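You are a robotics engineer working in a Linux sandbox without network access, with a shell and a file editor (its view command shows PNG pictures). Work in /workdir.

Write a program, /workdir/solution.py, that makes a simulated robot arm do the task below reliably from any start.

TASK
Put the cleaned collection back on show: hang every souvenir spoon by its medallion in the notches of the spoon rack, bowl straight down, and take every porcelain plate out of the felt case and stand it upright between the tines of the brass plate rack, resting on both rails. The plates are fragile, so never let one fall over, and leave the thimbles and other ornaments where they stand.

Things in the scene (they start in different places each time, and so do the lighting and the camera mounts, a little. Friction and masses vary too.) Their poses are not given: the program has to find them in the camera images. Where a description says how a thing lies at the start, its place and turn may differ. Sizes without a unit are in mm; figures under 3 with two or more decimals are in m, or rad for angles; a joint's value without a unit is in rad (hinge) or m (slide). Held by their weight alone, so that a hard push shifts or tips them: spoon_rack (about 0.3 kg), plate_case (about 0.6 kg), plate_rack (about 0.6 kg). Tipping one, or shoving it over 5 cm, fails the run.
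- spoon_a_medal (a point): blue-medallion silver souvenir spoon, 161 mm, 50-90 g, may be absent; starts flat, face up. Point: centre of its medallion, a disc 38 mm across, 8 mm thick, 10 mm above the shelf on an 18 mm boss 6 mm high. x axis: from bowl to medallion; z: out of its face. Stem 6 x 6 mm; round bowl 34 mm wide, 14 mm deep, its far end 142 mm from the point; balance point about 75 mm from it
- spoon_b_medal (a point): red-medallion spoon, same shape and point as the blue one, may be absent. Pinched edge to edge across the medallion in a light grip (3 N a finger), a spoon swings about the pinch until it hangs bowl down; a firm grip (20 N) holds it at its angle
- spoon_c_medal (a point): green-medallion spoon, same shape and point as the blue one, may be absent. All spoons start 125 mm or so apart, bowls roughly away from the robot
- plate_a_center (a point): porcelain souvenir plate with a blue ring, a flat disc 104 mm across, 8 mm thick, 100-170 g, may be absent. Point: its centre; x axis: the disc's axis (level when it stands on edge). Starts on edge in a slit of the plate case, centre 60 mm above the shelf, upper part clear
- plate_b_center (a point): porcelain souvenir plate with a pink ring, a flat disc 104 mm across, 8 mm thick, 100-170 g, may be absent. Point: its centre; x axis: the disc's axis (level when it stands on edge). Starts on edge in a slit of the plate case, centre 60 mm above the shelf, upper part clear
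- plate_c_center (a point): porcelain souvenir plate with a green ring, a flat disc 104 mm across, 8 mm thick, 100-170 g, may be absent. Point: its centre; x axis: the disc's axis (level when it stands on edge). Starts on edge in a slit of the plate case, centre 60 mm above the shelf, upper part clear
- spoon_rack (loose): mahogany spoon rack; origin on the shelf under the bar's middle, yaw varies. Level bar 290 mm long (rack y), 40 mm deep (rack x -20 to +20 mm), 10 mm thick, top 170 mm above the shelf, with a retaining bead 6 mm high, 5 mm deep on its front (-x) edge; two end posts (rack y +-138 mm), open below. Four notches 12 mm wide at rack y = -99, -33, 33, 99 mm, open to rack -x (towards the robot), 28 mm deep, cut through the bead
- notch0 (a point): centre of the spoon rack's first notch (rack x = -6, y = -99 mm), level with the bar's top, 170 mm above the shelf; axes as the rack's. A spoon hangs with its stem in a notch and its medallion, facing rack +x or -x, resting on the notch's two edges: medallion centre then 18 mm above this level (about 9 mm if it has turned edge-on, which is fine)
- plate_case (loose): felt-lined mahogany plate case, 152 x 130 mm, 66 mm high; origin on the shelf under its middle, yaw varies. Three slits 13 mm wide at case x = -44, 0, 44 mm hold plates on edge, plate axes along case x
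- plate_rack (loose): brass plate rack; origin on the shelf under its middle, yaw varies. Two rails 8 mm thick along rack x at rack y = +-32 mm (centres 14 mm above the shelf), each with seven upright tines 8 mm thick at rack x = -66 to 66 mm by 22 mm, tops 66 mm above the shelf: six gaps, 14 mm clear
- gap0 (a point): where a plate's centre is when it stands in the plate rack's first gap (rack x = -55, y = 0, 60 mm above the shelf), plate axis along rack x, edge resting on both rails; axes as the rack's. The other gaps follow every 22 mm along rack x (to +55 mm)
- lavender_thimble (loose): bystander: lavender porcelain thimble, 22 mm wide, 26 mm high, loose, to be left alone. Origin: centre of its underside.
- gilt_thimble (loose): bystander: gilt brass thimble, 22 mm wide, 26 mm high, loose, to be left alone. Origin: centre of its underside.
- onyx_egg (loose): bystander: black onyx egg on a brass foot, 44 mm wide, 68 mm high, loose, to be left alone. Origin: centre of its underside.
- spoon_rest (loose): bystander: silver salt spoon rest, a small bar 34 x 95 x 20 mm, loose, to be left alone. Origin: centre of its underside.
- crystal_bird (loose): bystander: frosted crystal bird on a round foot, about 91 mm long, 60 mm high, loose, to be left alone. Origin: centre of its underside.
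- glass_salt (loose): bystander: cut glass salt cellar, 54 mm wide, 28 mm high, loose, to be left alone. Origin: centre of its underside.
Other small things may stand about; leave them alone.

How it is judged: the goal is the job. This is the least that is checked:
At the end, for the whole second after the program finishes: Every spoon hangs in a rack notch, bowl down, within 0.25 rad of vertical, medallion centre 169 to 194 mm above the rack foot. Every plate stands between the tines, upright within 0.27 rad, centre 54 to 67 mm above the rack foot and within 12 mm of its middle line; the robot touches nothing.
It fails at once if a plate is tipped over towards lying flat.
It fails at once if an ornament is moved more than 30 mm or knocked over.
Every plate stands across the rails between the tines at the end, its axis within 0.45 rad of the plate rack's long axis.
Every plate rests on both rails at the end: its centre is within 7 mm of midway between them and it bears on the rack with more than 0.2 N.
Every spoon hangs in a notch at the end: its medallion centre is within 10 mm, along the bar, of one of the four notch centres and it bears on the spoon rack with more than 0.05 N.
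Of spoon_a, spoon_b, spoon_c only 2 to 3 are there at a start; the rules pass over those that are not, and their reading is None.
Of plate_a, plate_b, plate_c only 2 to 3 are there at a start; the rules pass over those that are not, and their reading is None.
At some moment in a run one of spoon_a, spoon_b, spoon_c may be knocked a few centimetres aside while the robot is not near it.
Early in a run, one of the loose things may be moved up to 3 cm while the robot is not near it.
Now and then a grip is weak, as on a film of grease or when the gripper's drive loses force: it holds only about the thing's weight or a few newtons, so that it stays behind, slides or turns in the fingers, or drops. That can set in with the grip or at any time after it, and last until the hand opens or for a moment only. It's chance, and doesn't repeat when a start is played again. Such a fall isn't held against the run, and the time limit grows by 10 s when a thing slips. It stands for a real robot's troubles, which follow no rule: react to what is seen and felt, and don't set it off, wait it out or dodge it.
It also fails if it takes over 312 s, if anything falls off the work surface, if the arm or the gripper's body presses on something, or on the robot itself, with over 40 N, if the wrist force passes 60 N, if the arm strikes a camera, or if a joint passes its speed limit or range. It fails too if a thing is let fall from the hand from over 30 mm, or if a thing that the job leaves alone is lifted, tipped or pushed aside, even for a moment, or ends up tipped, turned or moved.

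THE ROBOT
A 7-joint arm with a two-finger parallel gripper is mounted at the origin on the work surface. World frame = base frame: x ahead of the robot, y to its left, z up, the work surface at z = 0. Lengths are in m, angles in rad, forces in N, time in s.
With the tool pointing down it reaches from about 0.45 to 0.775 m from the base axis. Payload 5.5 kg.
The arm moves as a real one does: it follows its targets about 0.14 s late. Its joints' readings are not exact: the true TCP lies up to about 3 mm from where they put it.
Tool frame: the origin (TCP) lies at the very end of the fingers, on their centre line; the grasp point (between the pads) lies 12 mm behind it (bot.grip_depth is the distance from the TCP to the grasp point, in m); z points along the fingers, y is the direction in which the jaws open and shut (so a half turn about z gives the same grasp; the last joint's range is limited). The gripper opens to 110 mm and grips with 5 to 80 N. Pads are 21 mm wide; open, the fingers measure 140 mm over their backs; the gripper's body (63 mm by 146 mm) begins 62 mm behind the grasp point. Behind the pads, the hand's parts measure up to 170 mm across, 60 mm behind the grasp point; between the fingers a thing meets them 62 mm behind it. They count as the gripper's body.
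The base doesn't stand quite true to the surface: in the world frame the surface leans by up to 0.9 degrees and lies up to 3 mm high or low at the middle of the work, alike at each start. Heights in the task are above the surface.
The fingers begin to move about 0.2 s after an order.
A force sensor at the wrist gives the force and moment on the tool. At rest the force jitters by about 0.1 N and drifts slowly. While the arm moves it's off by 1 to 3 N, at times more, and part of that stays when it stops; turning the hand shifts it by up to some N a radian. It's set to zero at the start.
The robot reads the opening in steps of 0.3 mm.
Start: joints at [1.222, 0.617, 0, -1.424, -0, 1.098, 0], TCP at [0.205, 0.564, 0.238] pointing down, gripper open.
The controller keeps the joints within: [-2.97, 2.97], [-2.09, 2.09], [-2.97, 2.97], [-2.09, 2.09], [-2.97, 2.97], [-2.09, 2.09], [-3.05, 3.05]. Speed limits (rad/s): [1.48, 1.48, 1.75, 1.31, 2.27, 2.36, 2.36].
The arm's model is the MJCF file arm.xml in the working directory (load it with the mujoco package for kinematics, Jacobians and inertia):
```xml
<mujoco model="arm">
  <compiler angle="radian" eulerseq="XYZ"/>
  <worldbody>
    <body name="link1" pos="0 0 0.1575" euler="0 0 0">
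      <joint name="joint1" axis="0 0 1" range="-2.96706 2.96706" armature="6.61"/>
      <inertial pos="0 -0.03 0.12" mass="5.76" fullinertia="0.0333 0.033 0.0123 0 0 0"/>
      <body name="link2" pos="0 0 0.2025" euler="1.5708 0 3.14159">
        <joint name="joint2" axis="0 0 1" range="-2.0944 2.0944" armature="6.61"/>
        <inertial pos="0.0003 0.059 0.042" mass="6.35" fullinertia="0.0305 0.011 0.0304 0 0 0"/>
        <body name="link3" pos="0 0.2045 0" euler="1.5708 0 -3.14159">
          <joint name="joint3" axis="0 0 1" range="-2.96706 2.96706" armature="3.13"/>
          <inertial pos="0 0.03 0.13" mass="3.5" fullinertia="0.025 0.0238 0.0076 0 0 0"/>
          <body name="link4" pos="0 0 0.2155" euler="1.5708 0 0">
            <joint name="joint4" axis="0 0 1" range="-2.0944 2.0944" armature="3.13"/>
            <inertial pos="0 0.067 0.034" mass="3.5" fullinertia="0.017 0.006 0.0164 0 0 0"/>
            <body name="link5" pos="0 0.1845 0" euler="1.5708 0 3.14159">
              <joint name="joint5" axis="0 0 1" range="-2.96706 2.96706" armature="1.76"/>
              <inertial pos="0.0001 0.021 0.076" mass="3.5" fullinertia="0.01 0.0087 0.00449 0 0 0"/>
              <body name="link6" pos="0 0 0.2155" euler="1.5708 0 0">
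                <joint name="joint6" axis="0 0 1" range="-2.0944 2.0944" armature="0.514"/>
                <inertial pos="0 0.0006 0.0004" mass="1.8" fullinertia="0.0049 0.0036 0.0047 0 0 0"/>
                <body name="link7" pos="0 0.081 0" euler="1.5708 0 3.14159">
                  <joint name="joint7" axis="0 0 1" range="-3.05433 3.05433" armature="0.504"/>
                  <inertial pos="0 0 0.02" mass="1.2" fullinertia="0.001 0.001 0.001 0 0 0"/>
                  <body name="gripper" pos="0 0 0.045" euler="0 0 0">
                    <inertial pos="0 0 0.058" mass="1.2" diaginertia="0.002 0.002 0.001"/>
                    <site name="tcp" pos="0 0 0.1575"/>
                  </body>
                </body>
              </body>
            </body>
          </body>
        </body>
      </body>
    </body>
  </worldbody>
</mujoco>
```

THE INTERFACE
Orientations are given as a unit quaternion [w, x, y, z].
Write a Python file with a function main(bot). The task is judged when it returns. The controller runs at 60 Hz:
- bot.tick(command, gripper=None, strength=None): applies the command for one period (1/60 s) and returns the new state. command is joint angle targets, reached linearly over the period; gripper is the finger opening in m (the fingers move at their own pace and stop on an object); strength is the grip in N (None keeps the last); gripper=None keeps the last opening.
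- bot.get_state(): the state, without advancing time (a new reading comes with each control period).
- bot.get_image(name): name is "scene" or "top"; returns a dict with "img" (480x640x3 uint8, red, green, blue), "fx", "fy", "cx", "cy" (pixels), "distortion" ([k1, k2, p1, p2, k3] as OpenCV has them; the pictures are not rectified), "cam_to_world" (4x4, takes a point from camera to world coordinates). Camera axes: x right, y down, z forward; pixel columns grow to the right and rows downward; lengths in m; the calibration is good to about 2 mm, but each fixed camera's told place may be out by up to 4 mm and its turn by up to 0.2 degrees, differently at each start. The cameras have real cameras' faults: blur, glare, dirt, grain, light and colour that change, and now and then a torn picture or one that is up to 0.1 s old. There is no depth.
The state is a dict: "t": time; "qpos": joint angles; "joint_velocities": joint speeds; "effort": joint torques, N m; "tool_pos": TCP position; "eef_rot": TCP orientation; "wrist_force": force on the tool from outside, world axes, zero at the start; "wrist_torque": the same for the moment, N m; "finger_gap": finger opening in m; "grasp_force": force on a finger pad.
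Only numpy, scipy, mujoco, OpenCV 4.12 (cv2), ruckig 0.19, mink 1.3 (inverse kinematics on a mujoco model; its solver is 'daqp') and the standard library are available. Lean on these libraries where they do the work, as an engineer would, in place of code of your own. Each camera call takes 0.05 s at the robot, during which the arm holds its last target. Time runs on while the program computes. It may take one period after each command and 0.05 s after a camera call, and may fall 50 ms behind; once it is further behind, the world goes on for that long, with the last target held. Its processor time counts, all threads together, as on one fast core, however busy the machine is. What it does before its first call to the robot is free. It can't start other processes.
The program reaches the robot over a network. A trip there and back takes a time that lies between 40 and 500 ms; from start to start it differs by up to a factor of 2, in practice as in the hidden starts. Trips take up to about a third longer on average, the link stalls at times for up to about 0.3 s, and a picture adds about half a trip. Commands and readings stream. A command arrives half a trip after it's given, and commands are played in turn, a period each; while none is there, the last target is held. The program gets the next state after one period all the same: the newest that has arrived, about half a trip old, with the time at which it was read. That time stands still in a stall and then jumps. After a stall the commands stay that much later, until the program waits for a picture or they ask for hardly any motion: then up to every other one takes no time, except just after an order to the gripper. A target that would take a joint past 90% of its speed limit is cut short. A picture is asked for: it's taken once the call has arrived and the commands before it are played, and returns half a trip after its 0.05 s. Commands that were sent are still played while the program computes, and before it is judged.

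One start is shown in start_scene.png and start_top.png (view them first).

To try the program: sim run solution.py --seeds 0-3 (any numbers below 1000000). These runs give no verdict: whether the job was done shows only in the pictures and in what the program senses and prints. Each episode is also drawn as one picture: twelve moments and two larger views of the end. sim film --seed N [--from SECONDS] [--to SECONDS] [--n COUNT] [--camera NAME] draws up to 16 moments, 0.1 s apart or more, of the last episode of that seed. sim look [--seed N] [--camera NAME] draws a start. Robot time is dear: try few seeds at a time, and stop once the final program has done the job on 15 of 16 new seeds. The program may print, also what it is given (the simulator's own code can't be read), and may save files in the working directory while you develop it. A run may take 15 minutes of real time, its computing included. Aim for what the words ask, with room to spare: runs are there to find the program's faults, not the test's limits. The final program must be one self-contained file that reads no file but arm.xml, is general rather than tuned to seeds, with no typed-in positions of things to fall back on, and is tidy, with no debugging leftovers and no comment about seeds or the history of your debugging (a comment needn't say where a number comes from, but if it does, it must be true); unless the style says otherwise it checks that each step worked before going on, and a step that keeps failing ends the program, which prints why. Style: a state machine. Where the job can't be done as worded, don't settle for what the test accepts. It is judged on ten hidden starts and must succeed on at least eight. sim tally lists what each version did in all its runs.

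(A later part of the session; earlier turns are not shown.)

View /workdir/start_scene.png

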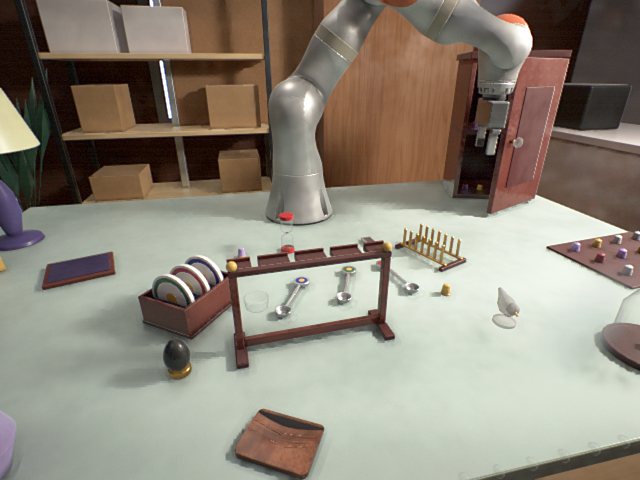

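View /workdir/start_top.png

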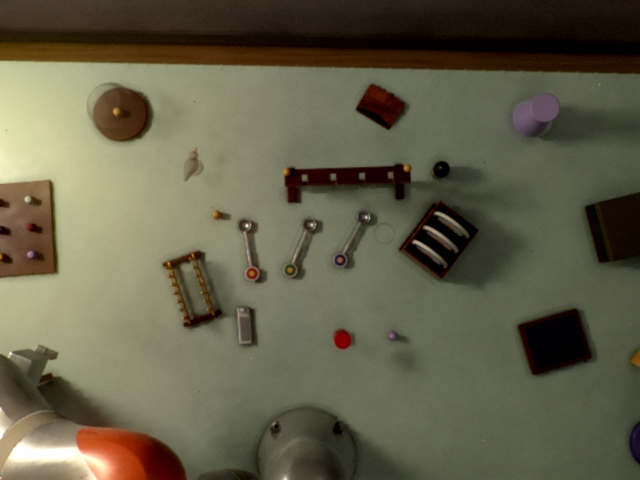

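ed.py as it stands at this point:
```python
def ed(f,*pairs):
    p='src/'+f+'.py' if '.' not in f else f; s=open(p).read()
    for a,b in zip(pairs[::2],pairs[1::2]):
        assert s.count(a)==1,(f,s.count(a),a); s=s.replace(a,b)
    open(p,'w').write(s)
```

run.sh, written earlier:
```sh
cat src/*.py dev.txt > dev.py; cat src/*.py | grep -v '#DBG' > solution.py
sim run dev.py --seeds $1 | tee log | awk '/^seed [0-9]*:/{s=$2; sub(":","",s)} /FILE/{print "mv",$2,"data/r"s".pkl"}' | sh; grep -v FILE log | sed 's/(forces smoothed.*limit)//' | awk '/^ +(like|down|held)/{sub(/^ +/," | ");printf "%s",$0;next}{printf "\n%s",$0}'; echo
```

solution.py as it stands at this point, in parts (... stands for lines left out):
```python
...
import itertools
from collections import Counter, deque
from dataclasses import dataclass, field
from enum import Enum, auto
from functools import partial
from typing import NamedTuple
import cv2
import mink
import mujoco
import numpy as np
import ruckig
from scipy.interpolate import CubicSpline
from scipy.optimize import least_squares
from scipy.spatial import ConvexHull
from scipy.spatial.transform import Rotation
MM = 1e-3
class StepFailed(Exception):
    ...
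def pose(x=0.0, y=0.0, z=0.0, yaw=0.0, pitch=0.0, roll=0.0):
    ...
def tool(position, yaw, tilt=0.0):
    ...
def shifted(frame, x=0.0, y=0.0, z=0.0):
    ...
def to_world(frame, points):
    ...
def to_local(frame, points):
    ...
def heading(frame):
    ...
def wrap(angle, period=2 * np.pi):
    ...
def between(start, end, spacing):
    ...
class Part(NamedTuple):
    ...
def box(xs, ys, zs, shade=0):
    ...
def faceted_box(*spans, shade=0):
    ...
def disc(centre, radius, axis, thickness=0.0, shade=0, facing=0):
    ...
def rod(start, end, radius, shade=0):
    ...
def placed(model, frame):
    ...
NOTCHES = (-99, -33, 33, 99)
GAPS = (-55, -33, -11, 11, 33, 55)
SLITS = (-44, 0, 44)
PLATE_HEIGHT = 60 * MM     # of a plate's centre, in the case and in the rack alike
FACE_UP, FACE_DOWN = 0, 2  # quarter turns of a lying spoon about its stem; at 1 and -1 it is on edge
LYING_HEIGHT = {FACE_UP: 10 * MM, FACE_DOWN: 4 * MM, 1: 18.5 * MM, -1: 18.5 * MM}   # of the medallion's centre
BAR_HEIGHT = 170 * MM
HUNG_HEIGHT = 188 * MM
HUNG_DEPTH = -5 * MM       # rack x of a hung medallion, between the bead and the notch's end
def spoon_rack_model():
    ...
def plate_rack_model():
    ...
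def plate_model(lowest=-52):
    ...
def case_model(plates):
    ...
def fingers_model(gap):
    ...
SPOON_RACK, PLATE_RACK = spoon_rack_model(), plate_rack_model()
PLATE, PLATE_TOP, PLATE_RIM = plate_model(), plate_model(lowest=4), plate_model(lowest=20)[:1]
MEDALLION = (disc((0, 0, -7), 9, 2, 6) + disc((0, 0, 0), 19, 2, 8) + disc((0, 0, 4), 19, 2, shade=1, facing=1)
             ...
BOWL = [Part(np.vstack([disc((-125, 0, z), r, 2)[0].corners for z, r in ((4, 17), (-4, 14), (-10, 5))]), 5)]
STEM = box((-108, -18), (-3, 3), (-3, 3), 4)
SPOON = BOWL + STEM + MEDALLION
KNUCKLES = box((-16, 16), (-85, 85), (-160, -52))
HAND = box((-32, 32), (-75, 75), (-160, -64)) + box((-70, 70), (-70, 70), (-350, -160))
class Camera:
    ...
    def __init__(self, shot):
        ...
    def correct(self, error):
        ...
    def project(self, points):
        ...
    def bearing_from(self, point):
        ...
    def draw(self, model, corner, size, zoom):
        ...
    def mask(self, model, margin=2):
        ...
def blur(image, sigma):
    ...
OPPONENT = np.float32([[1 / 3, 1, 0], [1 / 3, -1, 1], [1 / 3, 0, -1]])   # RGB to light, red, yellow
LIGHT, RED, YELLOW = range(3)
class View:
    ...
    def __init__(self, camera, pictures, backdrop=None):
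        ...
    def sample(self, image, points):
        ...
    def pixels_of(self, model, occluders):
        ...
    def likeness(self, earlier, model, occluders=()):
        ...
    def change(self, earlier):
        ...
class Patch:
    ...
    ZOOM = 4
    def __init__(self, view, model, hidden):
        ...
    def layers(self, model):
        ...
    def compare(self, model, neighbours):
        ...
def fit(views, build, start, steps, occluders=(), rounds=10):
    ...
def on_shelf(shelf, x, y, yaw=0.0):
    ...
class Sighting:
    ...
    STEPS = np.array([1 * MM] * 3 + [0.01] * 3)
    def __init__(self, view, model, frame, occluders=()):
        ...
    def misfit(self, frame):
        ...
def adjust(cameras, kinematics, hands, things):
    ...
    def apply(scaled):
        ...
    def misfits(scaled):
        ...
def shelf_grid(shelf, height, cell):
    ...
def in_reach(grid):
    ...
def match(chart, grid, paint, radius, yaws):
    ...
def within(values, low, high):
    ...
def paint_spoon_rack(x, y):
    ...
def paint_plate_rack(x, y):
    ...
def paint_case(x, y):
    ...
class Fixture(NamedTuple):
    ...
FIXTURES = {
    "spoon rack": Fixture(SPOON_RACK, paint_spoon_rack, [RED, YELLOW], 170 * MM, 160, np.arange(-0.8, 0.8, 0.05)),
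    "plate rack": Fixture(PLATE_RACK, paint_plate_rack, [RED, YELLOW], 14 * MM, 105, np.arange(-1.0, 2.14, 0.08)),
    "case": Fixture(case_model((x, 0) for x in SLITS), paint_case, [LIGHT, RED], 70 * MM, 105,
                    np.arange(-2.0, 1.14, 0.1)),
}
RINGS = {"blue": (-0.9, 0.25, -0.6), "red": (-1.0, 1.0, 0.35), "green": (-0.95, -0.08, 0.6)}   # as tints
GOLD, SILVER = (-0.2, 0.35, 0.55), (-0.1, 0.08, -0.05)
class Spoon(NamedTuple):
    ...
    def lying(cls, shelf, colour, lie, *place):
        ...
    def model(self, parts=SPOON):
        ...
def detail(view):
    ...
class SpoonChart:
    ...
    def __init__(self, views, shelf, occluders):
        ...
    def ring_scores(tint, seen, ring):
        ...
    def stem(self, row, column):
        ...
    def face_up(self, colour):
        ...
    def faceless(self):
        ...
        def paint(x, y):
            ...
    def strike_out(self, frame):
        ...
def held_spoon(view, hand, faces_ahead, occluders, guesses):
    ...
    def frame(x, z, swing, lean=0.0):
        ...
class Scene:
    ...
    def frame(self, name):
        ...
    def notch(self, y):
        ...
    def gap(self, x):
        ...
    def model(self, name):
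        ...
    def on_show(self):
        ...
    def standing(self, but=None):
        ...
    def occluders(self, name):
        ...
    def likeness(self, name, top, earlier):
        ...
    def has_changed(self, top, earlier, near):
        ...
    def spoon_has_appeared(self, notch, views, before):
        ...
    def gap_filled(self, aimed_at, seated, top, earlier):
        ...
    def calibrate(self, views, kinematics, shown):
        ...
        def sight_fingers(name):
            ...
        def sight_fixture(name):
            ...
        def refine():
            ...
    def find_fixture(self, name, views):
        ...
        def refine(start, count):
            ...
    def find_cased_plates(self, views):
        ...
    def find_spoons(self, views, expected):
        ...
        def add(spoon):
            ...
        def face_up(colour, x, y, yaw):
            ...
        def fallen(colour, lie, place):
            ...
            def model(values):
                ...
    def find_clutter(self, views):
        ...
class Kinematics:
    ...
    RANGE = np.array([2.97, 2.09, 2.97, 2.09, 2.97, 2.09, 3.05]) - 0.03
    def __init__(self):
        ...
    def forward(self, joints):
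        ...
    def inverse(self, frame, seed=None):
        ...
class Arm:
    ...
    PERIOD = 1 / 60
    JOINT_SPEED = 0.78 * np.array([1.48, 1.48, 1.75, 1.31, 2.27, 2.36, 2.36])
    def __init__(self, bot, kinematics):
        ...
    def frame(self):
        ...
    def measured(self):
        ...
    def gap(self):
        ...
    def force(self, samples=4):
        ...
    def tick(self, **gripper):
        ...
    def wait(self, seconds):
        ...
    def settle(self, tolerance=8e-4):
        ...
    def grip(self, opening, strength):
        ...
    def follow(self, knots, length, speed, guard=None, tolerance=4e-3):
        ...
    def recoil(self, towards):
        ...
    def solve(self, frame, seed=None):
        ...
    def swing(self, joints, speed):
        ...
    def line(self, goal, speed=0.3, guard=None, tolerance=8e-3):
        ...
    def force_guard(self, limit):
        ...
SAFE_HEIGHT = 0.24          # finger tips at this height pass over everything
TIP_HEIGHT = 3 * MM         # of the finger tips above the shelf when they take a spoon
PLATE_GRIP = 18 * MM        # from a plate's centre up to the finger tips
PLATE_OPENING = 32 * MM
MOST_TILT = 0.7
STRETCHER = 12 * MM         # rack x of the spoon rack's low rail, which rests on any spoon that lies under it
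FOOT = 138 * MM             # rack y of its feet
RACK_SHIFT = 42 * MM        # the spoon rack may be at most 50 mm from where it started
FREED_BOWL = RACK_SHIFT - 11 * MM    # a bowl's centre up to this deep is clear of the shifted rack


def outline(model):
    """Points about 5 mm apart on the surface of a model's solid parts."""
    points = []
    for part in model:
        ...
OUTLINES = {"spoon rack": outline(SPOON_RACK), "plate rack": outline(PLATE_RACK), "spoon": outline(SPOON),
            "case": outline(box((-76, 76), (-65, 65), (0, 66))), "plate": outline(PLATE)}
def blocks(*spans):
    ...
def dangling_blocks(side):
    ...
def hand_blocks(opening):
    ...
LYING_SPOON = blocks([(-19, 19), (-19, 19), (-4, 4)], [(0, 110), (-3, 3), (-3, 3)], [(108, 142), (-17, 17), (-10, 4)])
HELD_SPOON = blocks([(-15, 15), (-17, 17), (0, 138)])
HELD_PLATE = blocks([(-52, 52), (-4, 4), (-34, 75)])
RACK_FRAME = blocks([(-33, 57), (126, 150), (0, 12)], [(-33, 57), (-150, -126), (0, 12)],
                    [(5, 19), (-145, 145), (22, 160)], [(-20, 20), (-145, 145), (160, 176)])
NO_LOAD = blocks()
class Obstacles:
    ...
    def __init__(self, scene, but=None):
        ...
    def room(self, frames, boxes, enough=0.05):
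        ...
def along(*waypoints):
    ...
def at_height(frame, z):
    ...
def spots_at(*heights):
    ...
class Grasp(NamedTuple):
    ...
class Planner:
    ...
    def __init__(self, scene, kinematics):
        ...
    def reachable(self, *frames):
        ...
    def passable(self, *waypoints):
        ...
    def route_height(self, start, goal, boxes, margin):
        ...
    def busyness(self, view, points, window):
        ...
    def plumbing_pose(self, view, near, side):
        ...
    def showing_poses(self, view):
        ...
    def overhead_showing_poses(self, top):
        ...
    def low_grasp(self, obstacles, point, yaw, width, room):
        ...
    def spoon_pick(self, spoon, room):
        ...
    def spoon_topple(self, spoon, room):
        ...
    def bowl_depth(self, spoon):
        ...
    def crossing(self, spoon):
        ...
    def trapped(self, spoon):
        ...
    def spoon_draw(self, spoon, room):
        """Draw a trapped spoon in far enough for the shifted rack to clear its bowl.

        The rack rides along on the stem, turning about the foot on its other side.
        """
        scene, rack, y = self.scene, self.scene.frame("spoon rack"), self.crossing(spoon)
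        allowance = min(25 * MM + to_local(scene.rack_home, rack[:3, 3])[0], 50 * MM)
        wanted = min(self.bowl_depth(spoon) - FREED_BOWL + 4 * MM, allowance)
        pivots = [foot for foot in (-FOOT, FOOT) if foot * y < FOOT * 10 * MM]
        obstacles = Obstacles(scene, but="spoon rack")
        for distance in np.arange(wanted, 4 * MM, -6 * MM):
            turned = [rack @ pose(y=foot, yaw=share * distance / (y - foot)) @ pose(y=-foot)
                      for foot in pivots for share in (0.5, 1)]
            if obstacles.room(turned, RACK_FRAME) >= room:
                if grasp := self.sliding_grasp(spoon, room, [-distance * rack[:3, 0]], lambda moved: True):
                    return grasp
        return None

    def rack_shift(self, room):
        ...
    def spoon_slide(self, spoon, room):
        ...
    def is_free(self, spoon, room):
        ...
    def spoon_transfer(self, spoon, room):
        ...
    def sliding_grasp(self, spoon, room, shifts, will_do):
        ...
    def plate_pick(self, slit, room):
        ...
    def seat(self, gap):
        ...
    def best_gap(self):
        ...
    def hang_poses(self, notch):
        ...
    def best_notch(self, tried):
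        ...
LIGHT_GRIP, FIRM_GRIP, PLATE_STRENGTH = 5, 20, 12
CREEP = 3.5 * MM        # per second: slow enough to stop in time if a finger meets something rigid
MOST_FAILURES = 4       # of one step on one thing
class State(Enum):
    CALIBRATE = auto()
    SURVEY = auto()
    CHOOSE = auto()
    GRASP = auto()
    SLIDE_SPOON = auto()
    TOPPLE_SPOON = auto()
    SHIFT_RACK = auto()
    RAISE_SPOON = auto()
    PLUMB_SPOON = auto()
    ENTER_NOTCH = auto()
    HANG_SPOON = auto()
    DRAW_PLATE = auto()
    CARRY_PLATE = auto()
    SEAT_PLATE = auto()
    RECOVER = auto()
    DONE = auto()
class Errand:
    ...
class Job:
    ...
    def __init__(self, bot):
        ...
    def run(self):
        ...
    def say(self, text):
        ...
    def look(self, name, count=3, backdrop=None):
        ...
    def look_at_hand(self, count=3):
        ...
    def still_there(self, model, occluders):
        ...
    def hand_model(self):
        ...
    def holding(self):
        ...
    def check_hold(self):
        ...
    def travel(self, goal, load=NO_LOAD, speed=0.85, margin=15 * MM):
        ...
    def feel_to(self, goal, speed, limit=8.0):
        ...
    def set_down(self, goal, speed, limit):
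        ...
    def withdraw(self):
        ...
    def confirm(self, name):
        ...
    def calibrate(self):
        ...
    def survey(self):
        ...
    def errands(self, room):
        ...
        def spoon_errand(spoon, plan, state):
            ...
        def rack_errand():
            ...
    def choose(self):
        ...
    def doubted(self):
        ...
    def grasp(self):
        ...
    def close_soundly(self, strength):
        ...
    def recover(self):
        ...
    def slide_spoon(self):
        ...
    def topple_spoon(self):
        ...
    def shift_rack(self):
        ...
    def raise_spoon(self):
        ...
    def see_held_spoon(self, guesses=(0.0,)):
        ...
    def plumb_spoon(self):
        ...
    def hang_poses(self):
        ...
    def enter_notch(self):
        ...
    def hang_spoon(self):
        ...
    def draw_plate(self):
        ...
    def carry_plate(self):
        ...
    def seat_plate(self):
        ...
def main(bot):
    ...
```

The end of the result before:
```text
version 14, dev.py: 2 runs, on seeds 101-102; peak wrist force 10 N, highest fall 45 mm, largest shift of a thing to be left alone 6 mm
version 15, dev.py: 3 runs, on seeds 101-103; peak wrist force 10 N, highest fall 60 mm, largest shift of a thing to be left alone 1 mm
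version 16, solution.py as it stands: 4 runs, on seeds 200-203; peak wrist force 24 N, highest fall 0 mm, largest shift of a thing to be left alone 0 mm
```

```bash
cd /workdir && cat > ends.py <<'E'
import sys,glob,cv2,numpy as np,os
ims=[]
for s in sys.argv[1:]:
    f=max(glob.glob(f'pics/film_*_{s}.png'),key=os.path.getmtime);im=cv2.imread(f)[675:].copy()
    cv2.putText(im,s,(500,30),0,1,(0,255,255),2);ims.append(im)
cv2.imwrite('ends.png',np.vstack(ims))
E
python ends.py 201 202; sim look --seed 203 --camera top; sim film --seed 203 --from 98 --to 190 --n 12 --camera top
```

View /workdir/ends.png

```text
picture: /workdir/pics/look_2.png
picture: /workdir/pics/part_5_203.png
```

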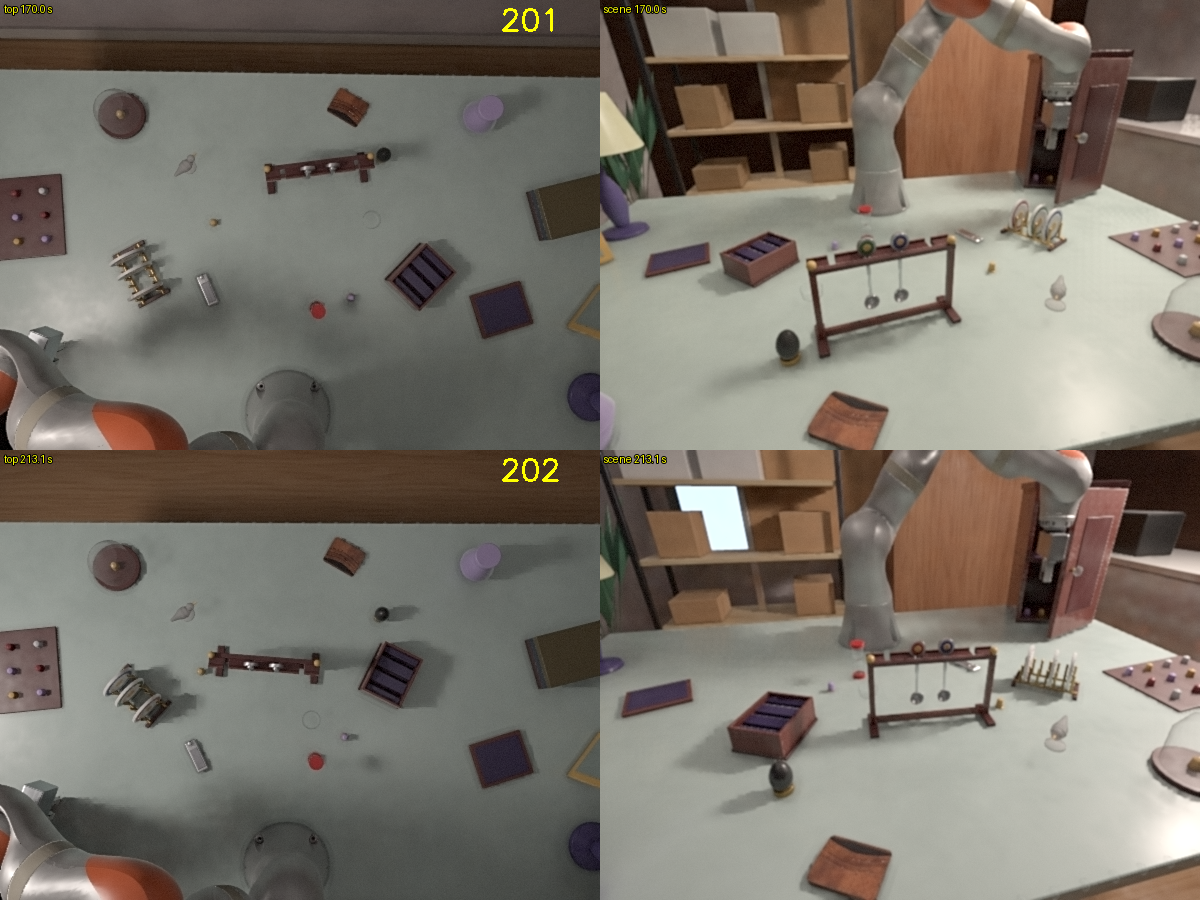

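```bash
cd /workdir && python - <<'E'
import cv2,numpy as np
a=cv2.imread('pics/look_2.png');print(a.shape)
a=cv2.resize(a,(600,450),interpolation=cv2.INTER_AREA);b=cv2.imread('pics/film_91_203.png')[675:,:600]
cv2.imwrite('t.png',np.vstack([cv2.resize(x[150:290,180:430],None,fx=4,fy=4,interpolation=cv2.INTER_CUBIC) for x in(a,b)]))
E
```

View /workdir/t.png

View /workdir/pics/part_5_203.png

```text
(480, 640, 3)
```

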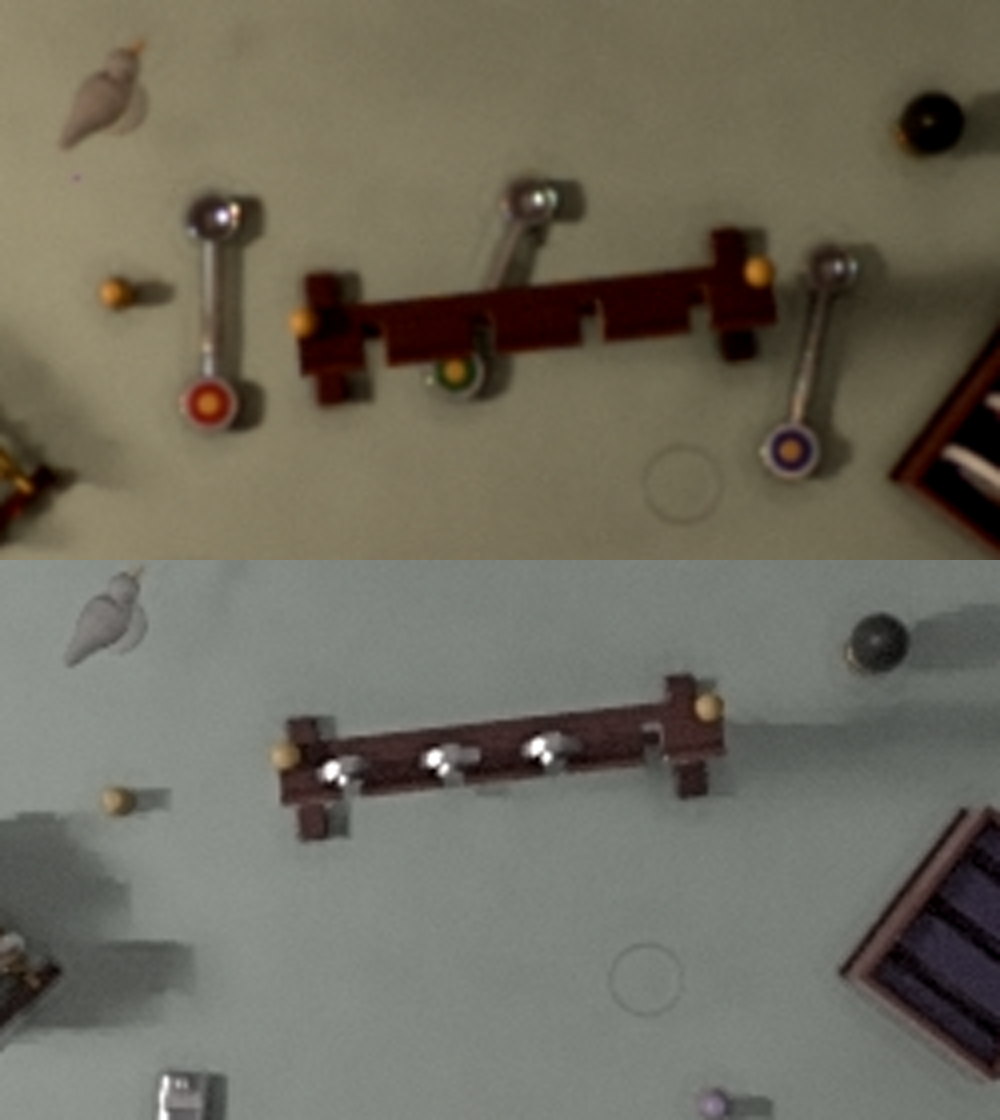

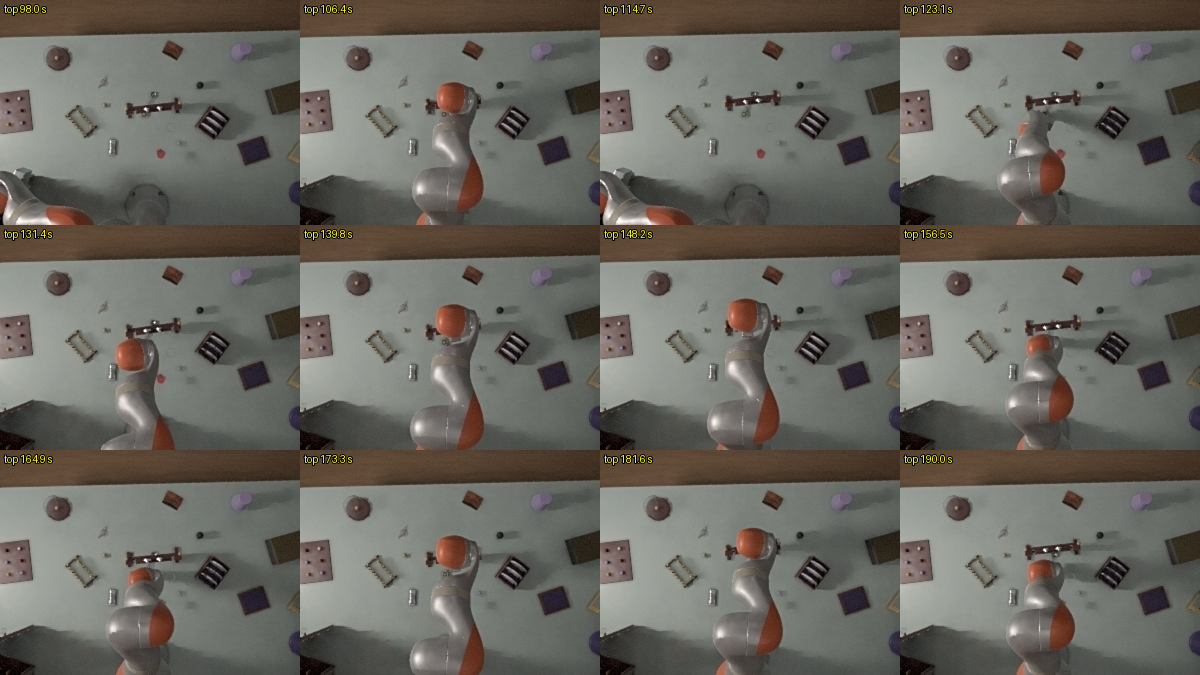

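```bash
cd /workdir && for a in "0 0.1" "3 36" "98 114.5" "134 150" "169 186"; do set -- $a; sim film --seed 203 --from $1 --to $2 --n 2 --camera top; done; python -c "
import cv2,glob
for f in sorted(glob.glob('pics/part_*_203.png')):print(f,cv2.imread(f).shape)"; cat rv.py; ls data | head -80
```

```text
picture: /workdir/pics/part_6_203.png
picture: /workdir/pics/part_7_203.png
picture: /workdir/pics/part_8_203.png
picture: /workdir/pics/part_9_203.png
picture: /workdir/pics/part_10_203.png
pics/part_10_203.png (450, 1200, 3)
pics/part_5_203.png (675, 1200, 3)
pics/part_6_203.png (450, 1200, 3)
pics/part_7_203.png (450, 1200, 3)
pics/part_8_203.png (450, 1200, 3)
pics/part_9_203.png (450, 1200, 3)
from sv import *
def views(seed):
    rec,L=pickle.load(open(f'data/r{seed}.pkl','rb'));return rec,L
def V(r,b=None):
    K=r['K'];c=Camera(dict(fx=K[0,0],fy=K[1,1],cx=K[0,2],cy=K[1,2],img=r['img'],distortion=np.zeros(5),cam_to_world=r['cam']));return View(c,[r['img']],b)
def SC(r): return Scene(r['shelf'],dict(r['places']),None,dict(r['cased']),set(r['racked']),dict(r['hung']))
e3.pkl
exp1.pkl
r1.pkl
r100.pkl
r101.pkl
r102.pkl
r103.pkl
r104.pkl
r105.pkl
r106.pkl
r107.pkl
r2.pkl
r23.pkl
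r33.pkl
r4.pkl
r43.pkl
r5.pkl
r8.pkl
r9101.pkl
r9102.pkl
s0.pkl
s1.pkl
s10.pkl
s11.pkl
s12.pkl
s13.pkl
s14.pkl
s15.pkl
s16.pkl
s17.pkl
s18.pkl
s19.pkl
s2.pkl
s20.pkl
s21.pkl
s22.pkl
s23.pkl
s24.pkl
s25.pkl
s26.pkl
s27.pkl
s28.pkl
s29.pkl
s3.pkl
s30.pkl
s31.pkl
s32.pkl
s33.pkl
s34.pkl
s35.pkl
s36.pkl
s37.pkl
s38.pkl
s39.pkl
s4.pkl
s40.pkl
s41.pkl
s42.pkl
s43.pkl
s44.pkl
s45.pkl
s46.pkl
s47.pkl
s5.pkl
s6.pkl
s7.pkl
s8.pkl
s9.pkl
sc0.pkl
sc1.pkl
sc10.pkl
sc11.pkl
sc12.pkl
sc13.pkl
sc14.pkl
sc15.pkl
sc16.pkl
sc17.pkl
sc18.pkl
sc19.pkl
```

```bash
cd /workdir && python - <<'E'
import cv2,numpy as np
rows=[]
for k in range(6,11):
    im=cv2.imread(f'pics/part_{k}_203.png');r=[]
    for o in (0,600):
        c=cv2.resize(im[170:245,o+235:o+385],None,fx=4,fy=4,interpolation=cv2.INTER_CUBIC);c[:14,:80]=im[:14,o:o+80];r.append(c)
        f=im[170:245,o+235:o+385].astype(float);y=np.clip(f[...,1]-f[...,0]-12,0,None)
        p=[]
        for sl in (slice(0,40),slice(110,150)):
            w=np.zeros_like(y);w[:,sl]=y[:,sl];Y,X=np.indices(w.shape);p.append(np.array([(X*w).sum(),(Y*w).sum()])/w.sum())
        print(np.round((p[0]+p[1])/2*276/np.linalg.norm(p[0]-p[1]),1),np.round(p,1).ravel())
    rows.append(np.hstack(r))
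cv2.imwrite('t.png',np.vstack(rows))
E
export OMP_NUM_THREADS=1; python - <<'E'
import pickle,numpy as np
for s in (1,43,33,8,5,23):
    rec,L=pickle.load(open(f'/workdir/data/r{s}.pkl','rb'))
    last=None;o=[]
    for r in rec:
        p=r.get('places',{}).get('spoon rack')
        if p is not None and (last is None or np.abs(np.array(p)-last)[:2].max()>.002):o.append((round(r['t']),np.round(np.array(p)*1e3).tolist()));last=np.array(p)
    print(s,o)
E
```

View /workdir/t.png

```text
[181.9 105.1] [ 17.4  46.6 123.9  35. ]
[181.9 105.1] [ 17.4  46.6 123.9  35. ]
[181.9 105.1] [ 17.4  46.6 123.9  35. ]
[181.9 105. ] [ 17.3  46.6 123.9  35. ]
[181.7 105.7] [ 17.3  46.9 123.8  35.2]
[177.2  67. ] [ 15.5  31.8 121.9  20.2]
[178.8  85.5] [ 16.4  40.7 122.4  25.7]
[177.2  69.1] [ 15.6  32.9 122.1  20.8]
[181.  108.8] [ 17.   47.4 123.9  37.3]
[176.7  57.8] [ 15.3  28.5 121.5  16.3]
1 [(5, [542.0, -47.0, -79.0]), (34, [545.0, -53.0, -77.0]), (56, [536.0, -54.0, 156.0]), (70, [530.0, -53.0, -5.0]), (85, [528.0, -52.0, -84.0]), (101, [588.0, -56.0, -87.0]), (118, [560.0, -51.0, -274.0]), (148, [558.0, -51.0, -266.0]), (178, [536.0, -45.0, -331.0]), (194, [590.0, -56.0, -82.0])]
43 [(5, [569.0, -9.0, 35.0]), (34, [572.0, -9.0, 38.0]), (56, [565.0, -8.0, -7.0]), (72, [613.0, -7.0, 38.0])]
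33 [(5, [563.0, -96.0, -73.0]), (53, [556.0, -95.0, -23.0]), (69, [606.0, -98.0, -70.0])]
8 [(6, [607.0, 102.0, 61.0]), (36, [606.0, 104.0, 66.0]), (60, [590.0, 102.0, 165.0]), (76, [648.0, 107.0, 65.0])]
5 [(6, [706.0, 105.0, -70.0])]
23 [(6, [578.0, 132.0, -117.0]), (27, [577.0, 136.0, -112.0]), (189, [574.0, 93.0, -103.0])]
```

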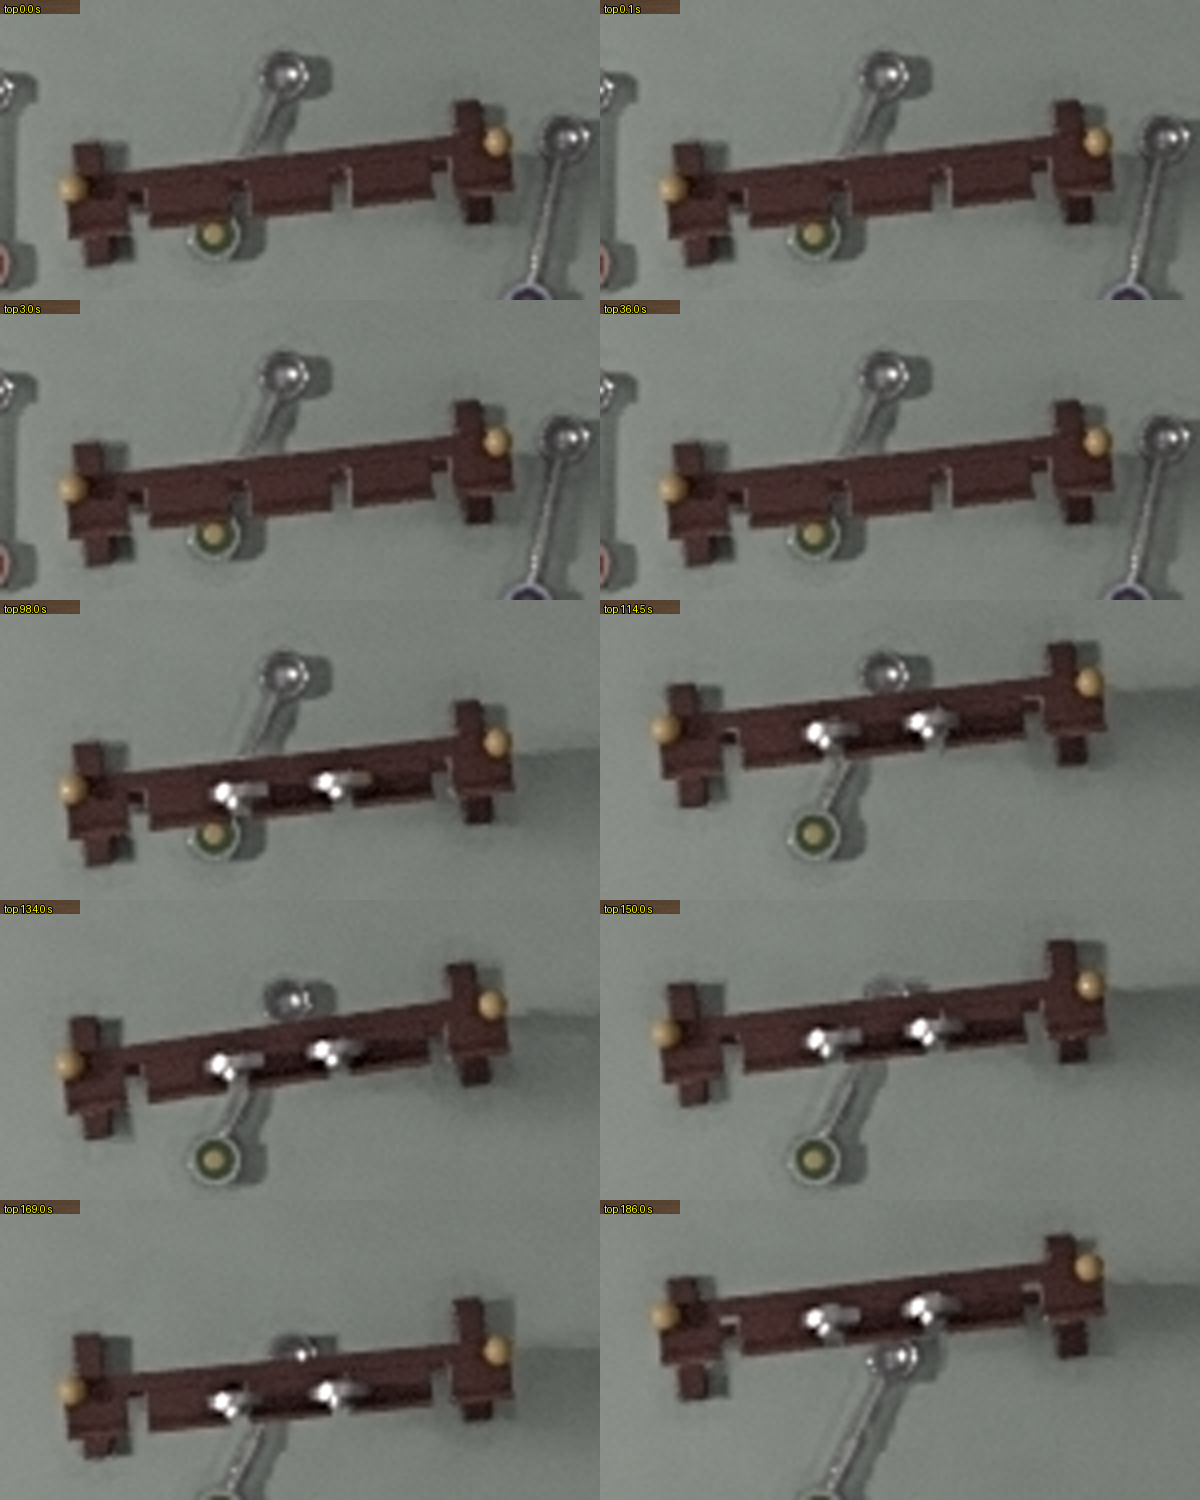

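```bash
cd /workdir && cat > knob.py <<'E'
import sys,subprocess,cv2,numpy as np
def knobs(im):
    f=im.astype(np.float32);y=cv2.GaussianBlur(np.clip(f[...,1]-f[...,0]-12,0,None),(0,0),1.5)
    red=((f[...,2]-f[...,1]>10)&(f[...,1]<90)).astype(np.float32)
    pk=np.argwhere((y==cv2.dilate(y,np.ones((9,9))))&(y>5));best=None
    for a in pk:
        for b in pk:
            if b[1]>a[1] and 100<np.linalg.norm(a-b)<114 and abs(a[0]-b[0])<55 and 150<a[1]<350 and 120<a[0]<300:
                p=np.rint(np.linspace(a,b,30)).astype(int);s=red[p[:,0]+1,p[:,1]].mean()+.003*min(y[tuple(a)],y[tuple(b)])
                if best is None or s>best[0]:best=s,a,b
    o=[]
    for r,c in best[1:]:
        w=y[r-5:r+6,c-5:c+6];Y,X=np.mgrid[r-5:r+6,c-5:c+6];o.append(np.array([(X*w).sum(),(Y*w).sum()])/w.sum())
    return np.array(o)
for s in sys.argv[1:]:
    out=subprocess.run(f'sim film --seed {s} --n 2 --camera top',shell=True,capture_output=True,text=True).stdout
    im=cv2.imread(out.split()[-1]);a,b=knobs(im[:,:600]),knobs(im[:,600:])
    print(s,out.split()[-1],'rack bar moved %.1f mm'%(np.linalg.norm(a.mean(0)-b.mean(0))*276/np.linalg.norm(a[0]-a[1])))
E
python knob.py 203 43 33 1 200 201 202
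```

```text
203 /workdir/pics/part_11_203.png rack bar moved 47.7 mm
43 /workdir/pics/part_12_43.png rack bar moved 41.8 mm
33 /workdir/pics/part_13_33.png rack bar moved 41.5 mm
1 /workdir/pics/part_14_1.png rack bar moved 45.6 mm
200 /workdir/pics/part_15_200.png rack bar moved 29.1 mm
201 /workdir/pics/part_16_201.png rack bar moved 0.0 mm
202 /workdir/pics/part_17_202.png rack bar moved 1.1 mm
```

```bash
cd /workdir && python - <<'E'
from ed import ed
ed('60_plan','''RACK_SHIFT = 42 * MM        # the spoon rack may be at most 50 mm from where it started
''','''RACK_SHIFT = 36 * MM        # the spoon rack must stay within 50 mm of its start, and settles some mm off
''','''min(25 * MM + to_local(scene.rack_home''','''min(30 * MM + to_local(scene.rack_home''',
'''            if obstacles.room(turned, RACK_FRAME) >= room:
''','''            print('   draw', distance, y, obstacles.room(turned, RACK_FRAME))  #DBG
            if obstacles.room(turned, RACK_FRAME) >= room:
''')
E
sh run.sh 203 > out; cat out | cut -c1-230; python knob.py 203
```

```text
undefined set() unused {'main', '_', '__init__'} long []

seed 203: stopped at 312.01 s: out of time (312.01 s, 29.52 s of it while the program computed)
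  peaks : {'wrist_N': 23.51, 'joint_speed': 0.78}
       shelf [-0.56  6.77  0.24] [-0.01 -0.69 -0.16  1.17 -0.22 -0.6  -0.  ]
       draw 0.03 0.0365016386150697 0.007999999999999997
       draw 0.024 0.0365016386150697 0.007999999999999997
       draw 0.018000000000000002 0.0365016386150697 0.007999999999999997
       draw 0.012000000000000004 0.0365016386150697 0.007999999999999997
       draw 0.006000000000000005 0.0365016386150697 0.007999999999999997
       36 {'hands': 7, 'r': 0.93, 'g': 0.91, 'b': 0.88} [[-44, 2], [-1, 0], [42, 0]] [549.3 -46.1  88.7 491.3 370.9 714.1] ('red', 'RAISE_SPOON') | held 2.6 -4.4 sw0.26 ln-0.00 q0.71 | held 2.7 -4.2 sw0.06 ln-0.00 q0.67 | held 1.8
     67.1 s  the red spoon hangs in the notch at 33 mm
       draw 0.029151632782293282 0.036979939049872596 0.007999999999999997
       draw 0.023151632782293284 0.036979939049872596 0.007999999999999997
       draw 0.017151632782293286 0.036979939049872596 0.007999999999999995
       draw 0.011151632782293287 0.036979939049872596 0.007999999999999997
       draw 0.005151632782293289 0.036979939049872596 0.007999999999999997
       67 {'app': [0.178, 0.085], 'g': 0.91, 'b': 0.88} [[-44, 2], [-1, 0], [43, 1]] [548.5 -46.1  87.3 491.3 370.9 714.1] ('blue', 'RAISE_SPOON') | held 0.4 -7.0 sw0.18 ln-0.02 q0.47 | held 1.9 -6.6 sw0.10 ln-0.01 q0.47 | held 2.
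     96.8 s  the blue spoon hangs in the notch at -33 mm
       draw 0.029151632782293282 0.0369875744448855 0.007999999999999997
       draw 0.023151632782293284 0.0369875744448855 0.007999999999999997
       draw 0.017151632782293286 0.0369875744448855 0.007999999999999997
       draw 0.011151632782293287 0.0369875744448855 0.007999999999999998
       draw 0.005151632782293289 0.0369875744448855 0.007999999999999998
       97 {'app': [0.177, 0.09], 'g': 0.91} [[-44, 2], [-1, 0], [43, 1]] [548.5 -46.1  87.3 491.3 370.9 714.1] ('spoon rack', 'SHIFT_RACK') | down at 2.9 peak 25.4
    111.2 s  moved the spoon rack to free a spoon that lay under it | like -0.06
       draw 0.05 0.01601172036902298 0.007999999999999998
       draw 0.044000000000000004 0.01601172036902298 0.007999999999999997
       draw 0.038000000000000006 0.01601172036902298 0.007999999999999997
       draw 0.03200000000000001 0.01601172036902298 0.007999999999999998
       draw 0.02600000000000001 0.01601172036902298 0.008999999999999998
       draw 0.02000000000000001 0.01601172036902298 0.008999999999999998
       113 {'g': 0.91} [[-44, 2], [-1, 0], [43, 1]] [583.2 -42.9  85.9 491.3 370.9 714.1] ('green', 'SLIDE_SPOON')
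    128.8 s  moved the green spoon to where it has more room | like 0.04
       draw 0.04499560861584326 0.01558457666690187 0.007999999999999998
       draw 0.03899560861584326 0.01558457666690187 0.007999999999999997
       draw 0.03299560861584326 0.01558457666690187 0.007999999999999997
       draw 0.026995608615843263 0.01558457666690187 0.008249658705166162
       draw 0.020995608615843264 0.01558457666690187 0.008999999999999998
       draw 0.014995608615843266 0.01558457666690187 0.008999999999999996
       draw 0.008995608615843267 0.01558457666690187 0.008999999999999998
       131 {'g': 0.92} [[-44, 2], [-1, 0], [43, 2]] [564.2 -44.4 126.4 491.3 370.9 714.1] ('spoon rack', 'SHIFT_RACK') | down at 3.9 peak 10.9
    145.0 s  moved the spoon rack to free a spoon that lay under it | like -0.09
       draw 0.04687395630946682 0.0055730996058716425 0.0
       draw 0.04087395630946682 0.0055730996058716425 0.007999999999999998
       147 {'g': 0.92} [[-44, 2], [-1, 0], [43, 1]] [582.  -43.2  87.8 491.3 370.9 714.1] ('green', 'SLIDE_SPOON')
    161.3 s  moved the green spoon to where it has more room | like -0.05
       draw 0.0066843093071371935 0.005342370160160266 0.00806087844569146
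       163 {'g': 0.91} [[-44, 2], [-1, 0], [42, 0]] [541.8 -46.   71.1 491.3 370.9 714.1] ('green', 'SLIDE_SPOON')
    176.6 s  moved the green spoon to where it has more room | like 0.27
       178 {'g': 0.92} [[-44, 2], [-1, 0], [43, 1]] [535.  -46.1  70.  491.3 370.9 714.1] ('spoon rack', 'SHIFT_RACK') | down at 2.1 peak 11.3
    192.4 s  moved the spoon rack to free a spoon that lay under it | like 0.20
       194 {'g': 0.91} [[-44, 2], [-1, 0], [43, 1]] [591.7 -42.8  90.1 491.3 370.9 714.1] ('green', 'RAISE_SPOON') | held 2.9 -6.3 sw0.33 ln-0.03 q0.68 | held 3.2 -6.1 sw0.05 ln-0.03 q0.68 | held 1.3 -6.7 sw0.05 ln-0.02 q0.73 | do
       227 {'app': [0.085, 0.058], 'g': 0.45, 'downg': 0.58, 'lies': [(0, 0.07, 0.05), (2, 0.19, 0.28), (1, 0.0, 0.03), (-1, 0.0, 0.05), (0, 0.0, -0.24), (2, 0.0, -0.27), (1, 0.0, -0.01), (-1, 0.0, -0.02)]} [[-44, 2], [-1, 0], [43
    252.0 s  a plate stands in the gap at 55 mm
       252 {'app': 0.51, 'g': 0.58, 'downg': 0.57, 'lies': [(0, 0.06, 0.13), (2, 0.15, 0.18), (1, 0.0, 0.03), (-1, 0.0, 0.04), (0, 0.0, -0.13), (2, 0.03, -0.3), (1, 0.0, 0.0), (-1, 0.0, -0.0)]} [[-1, 0], [42, 1]] [591.7 -42.8  90.
    276.1 s  a plate stands in the gap at -55 mm
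       276 {'app': 0.28, 'g': 0.58, 'downg': 0.52, 'lies': [(0, 0.1, 0.3), (2, 0.0, -0.01), (1, 0.0, 0.02), (-1, 0.0, 0.02), (0, 0.01, -0.27), (2, 0.12, -0.1), (1, 0.0, 0.01), (-1, 0.0, 0.01)]} [[42, 0]] [591.7 -42.8  90.5 491.7 3
    300.7 s  a plate stands in the gap at 11 mm | like 0.69
    300.7 s  CHOOSE failed: there is no room to take any of the remaining things
    303.9 s  CHOOSE failed: there is no room to take any of the remaining things
    307.0 s  CHOOSE failed: there is no room to take any of the remaining things
    310.4 s  CHOOSE failed: there is no room to take any of the remaining things
    310.4 s  giving up, because CHOOSE keeps failing
1 run
203 /workdir/pics/part_18_203.png rack bar moved 41.8 mm
```

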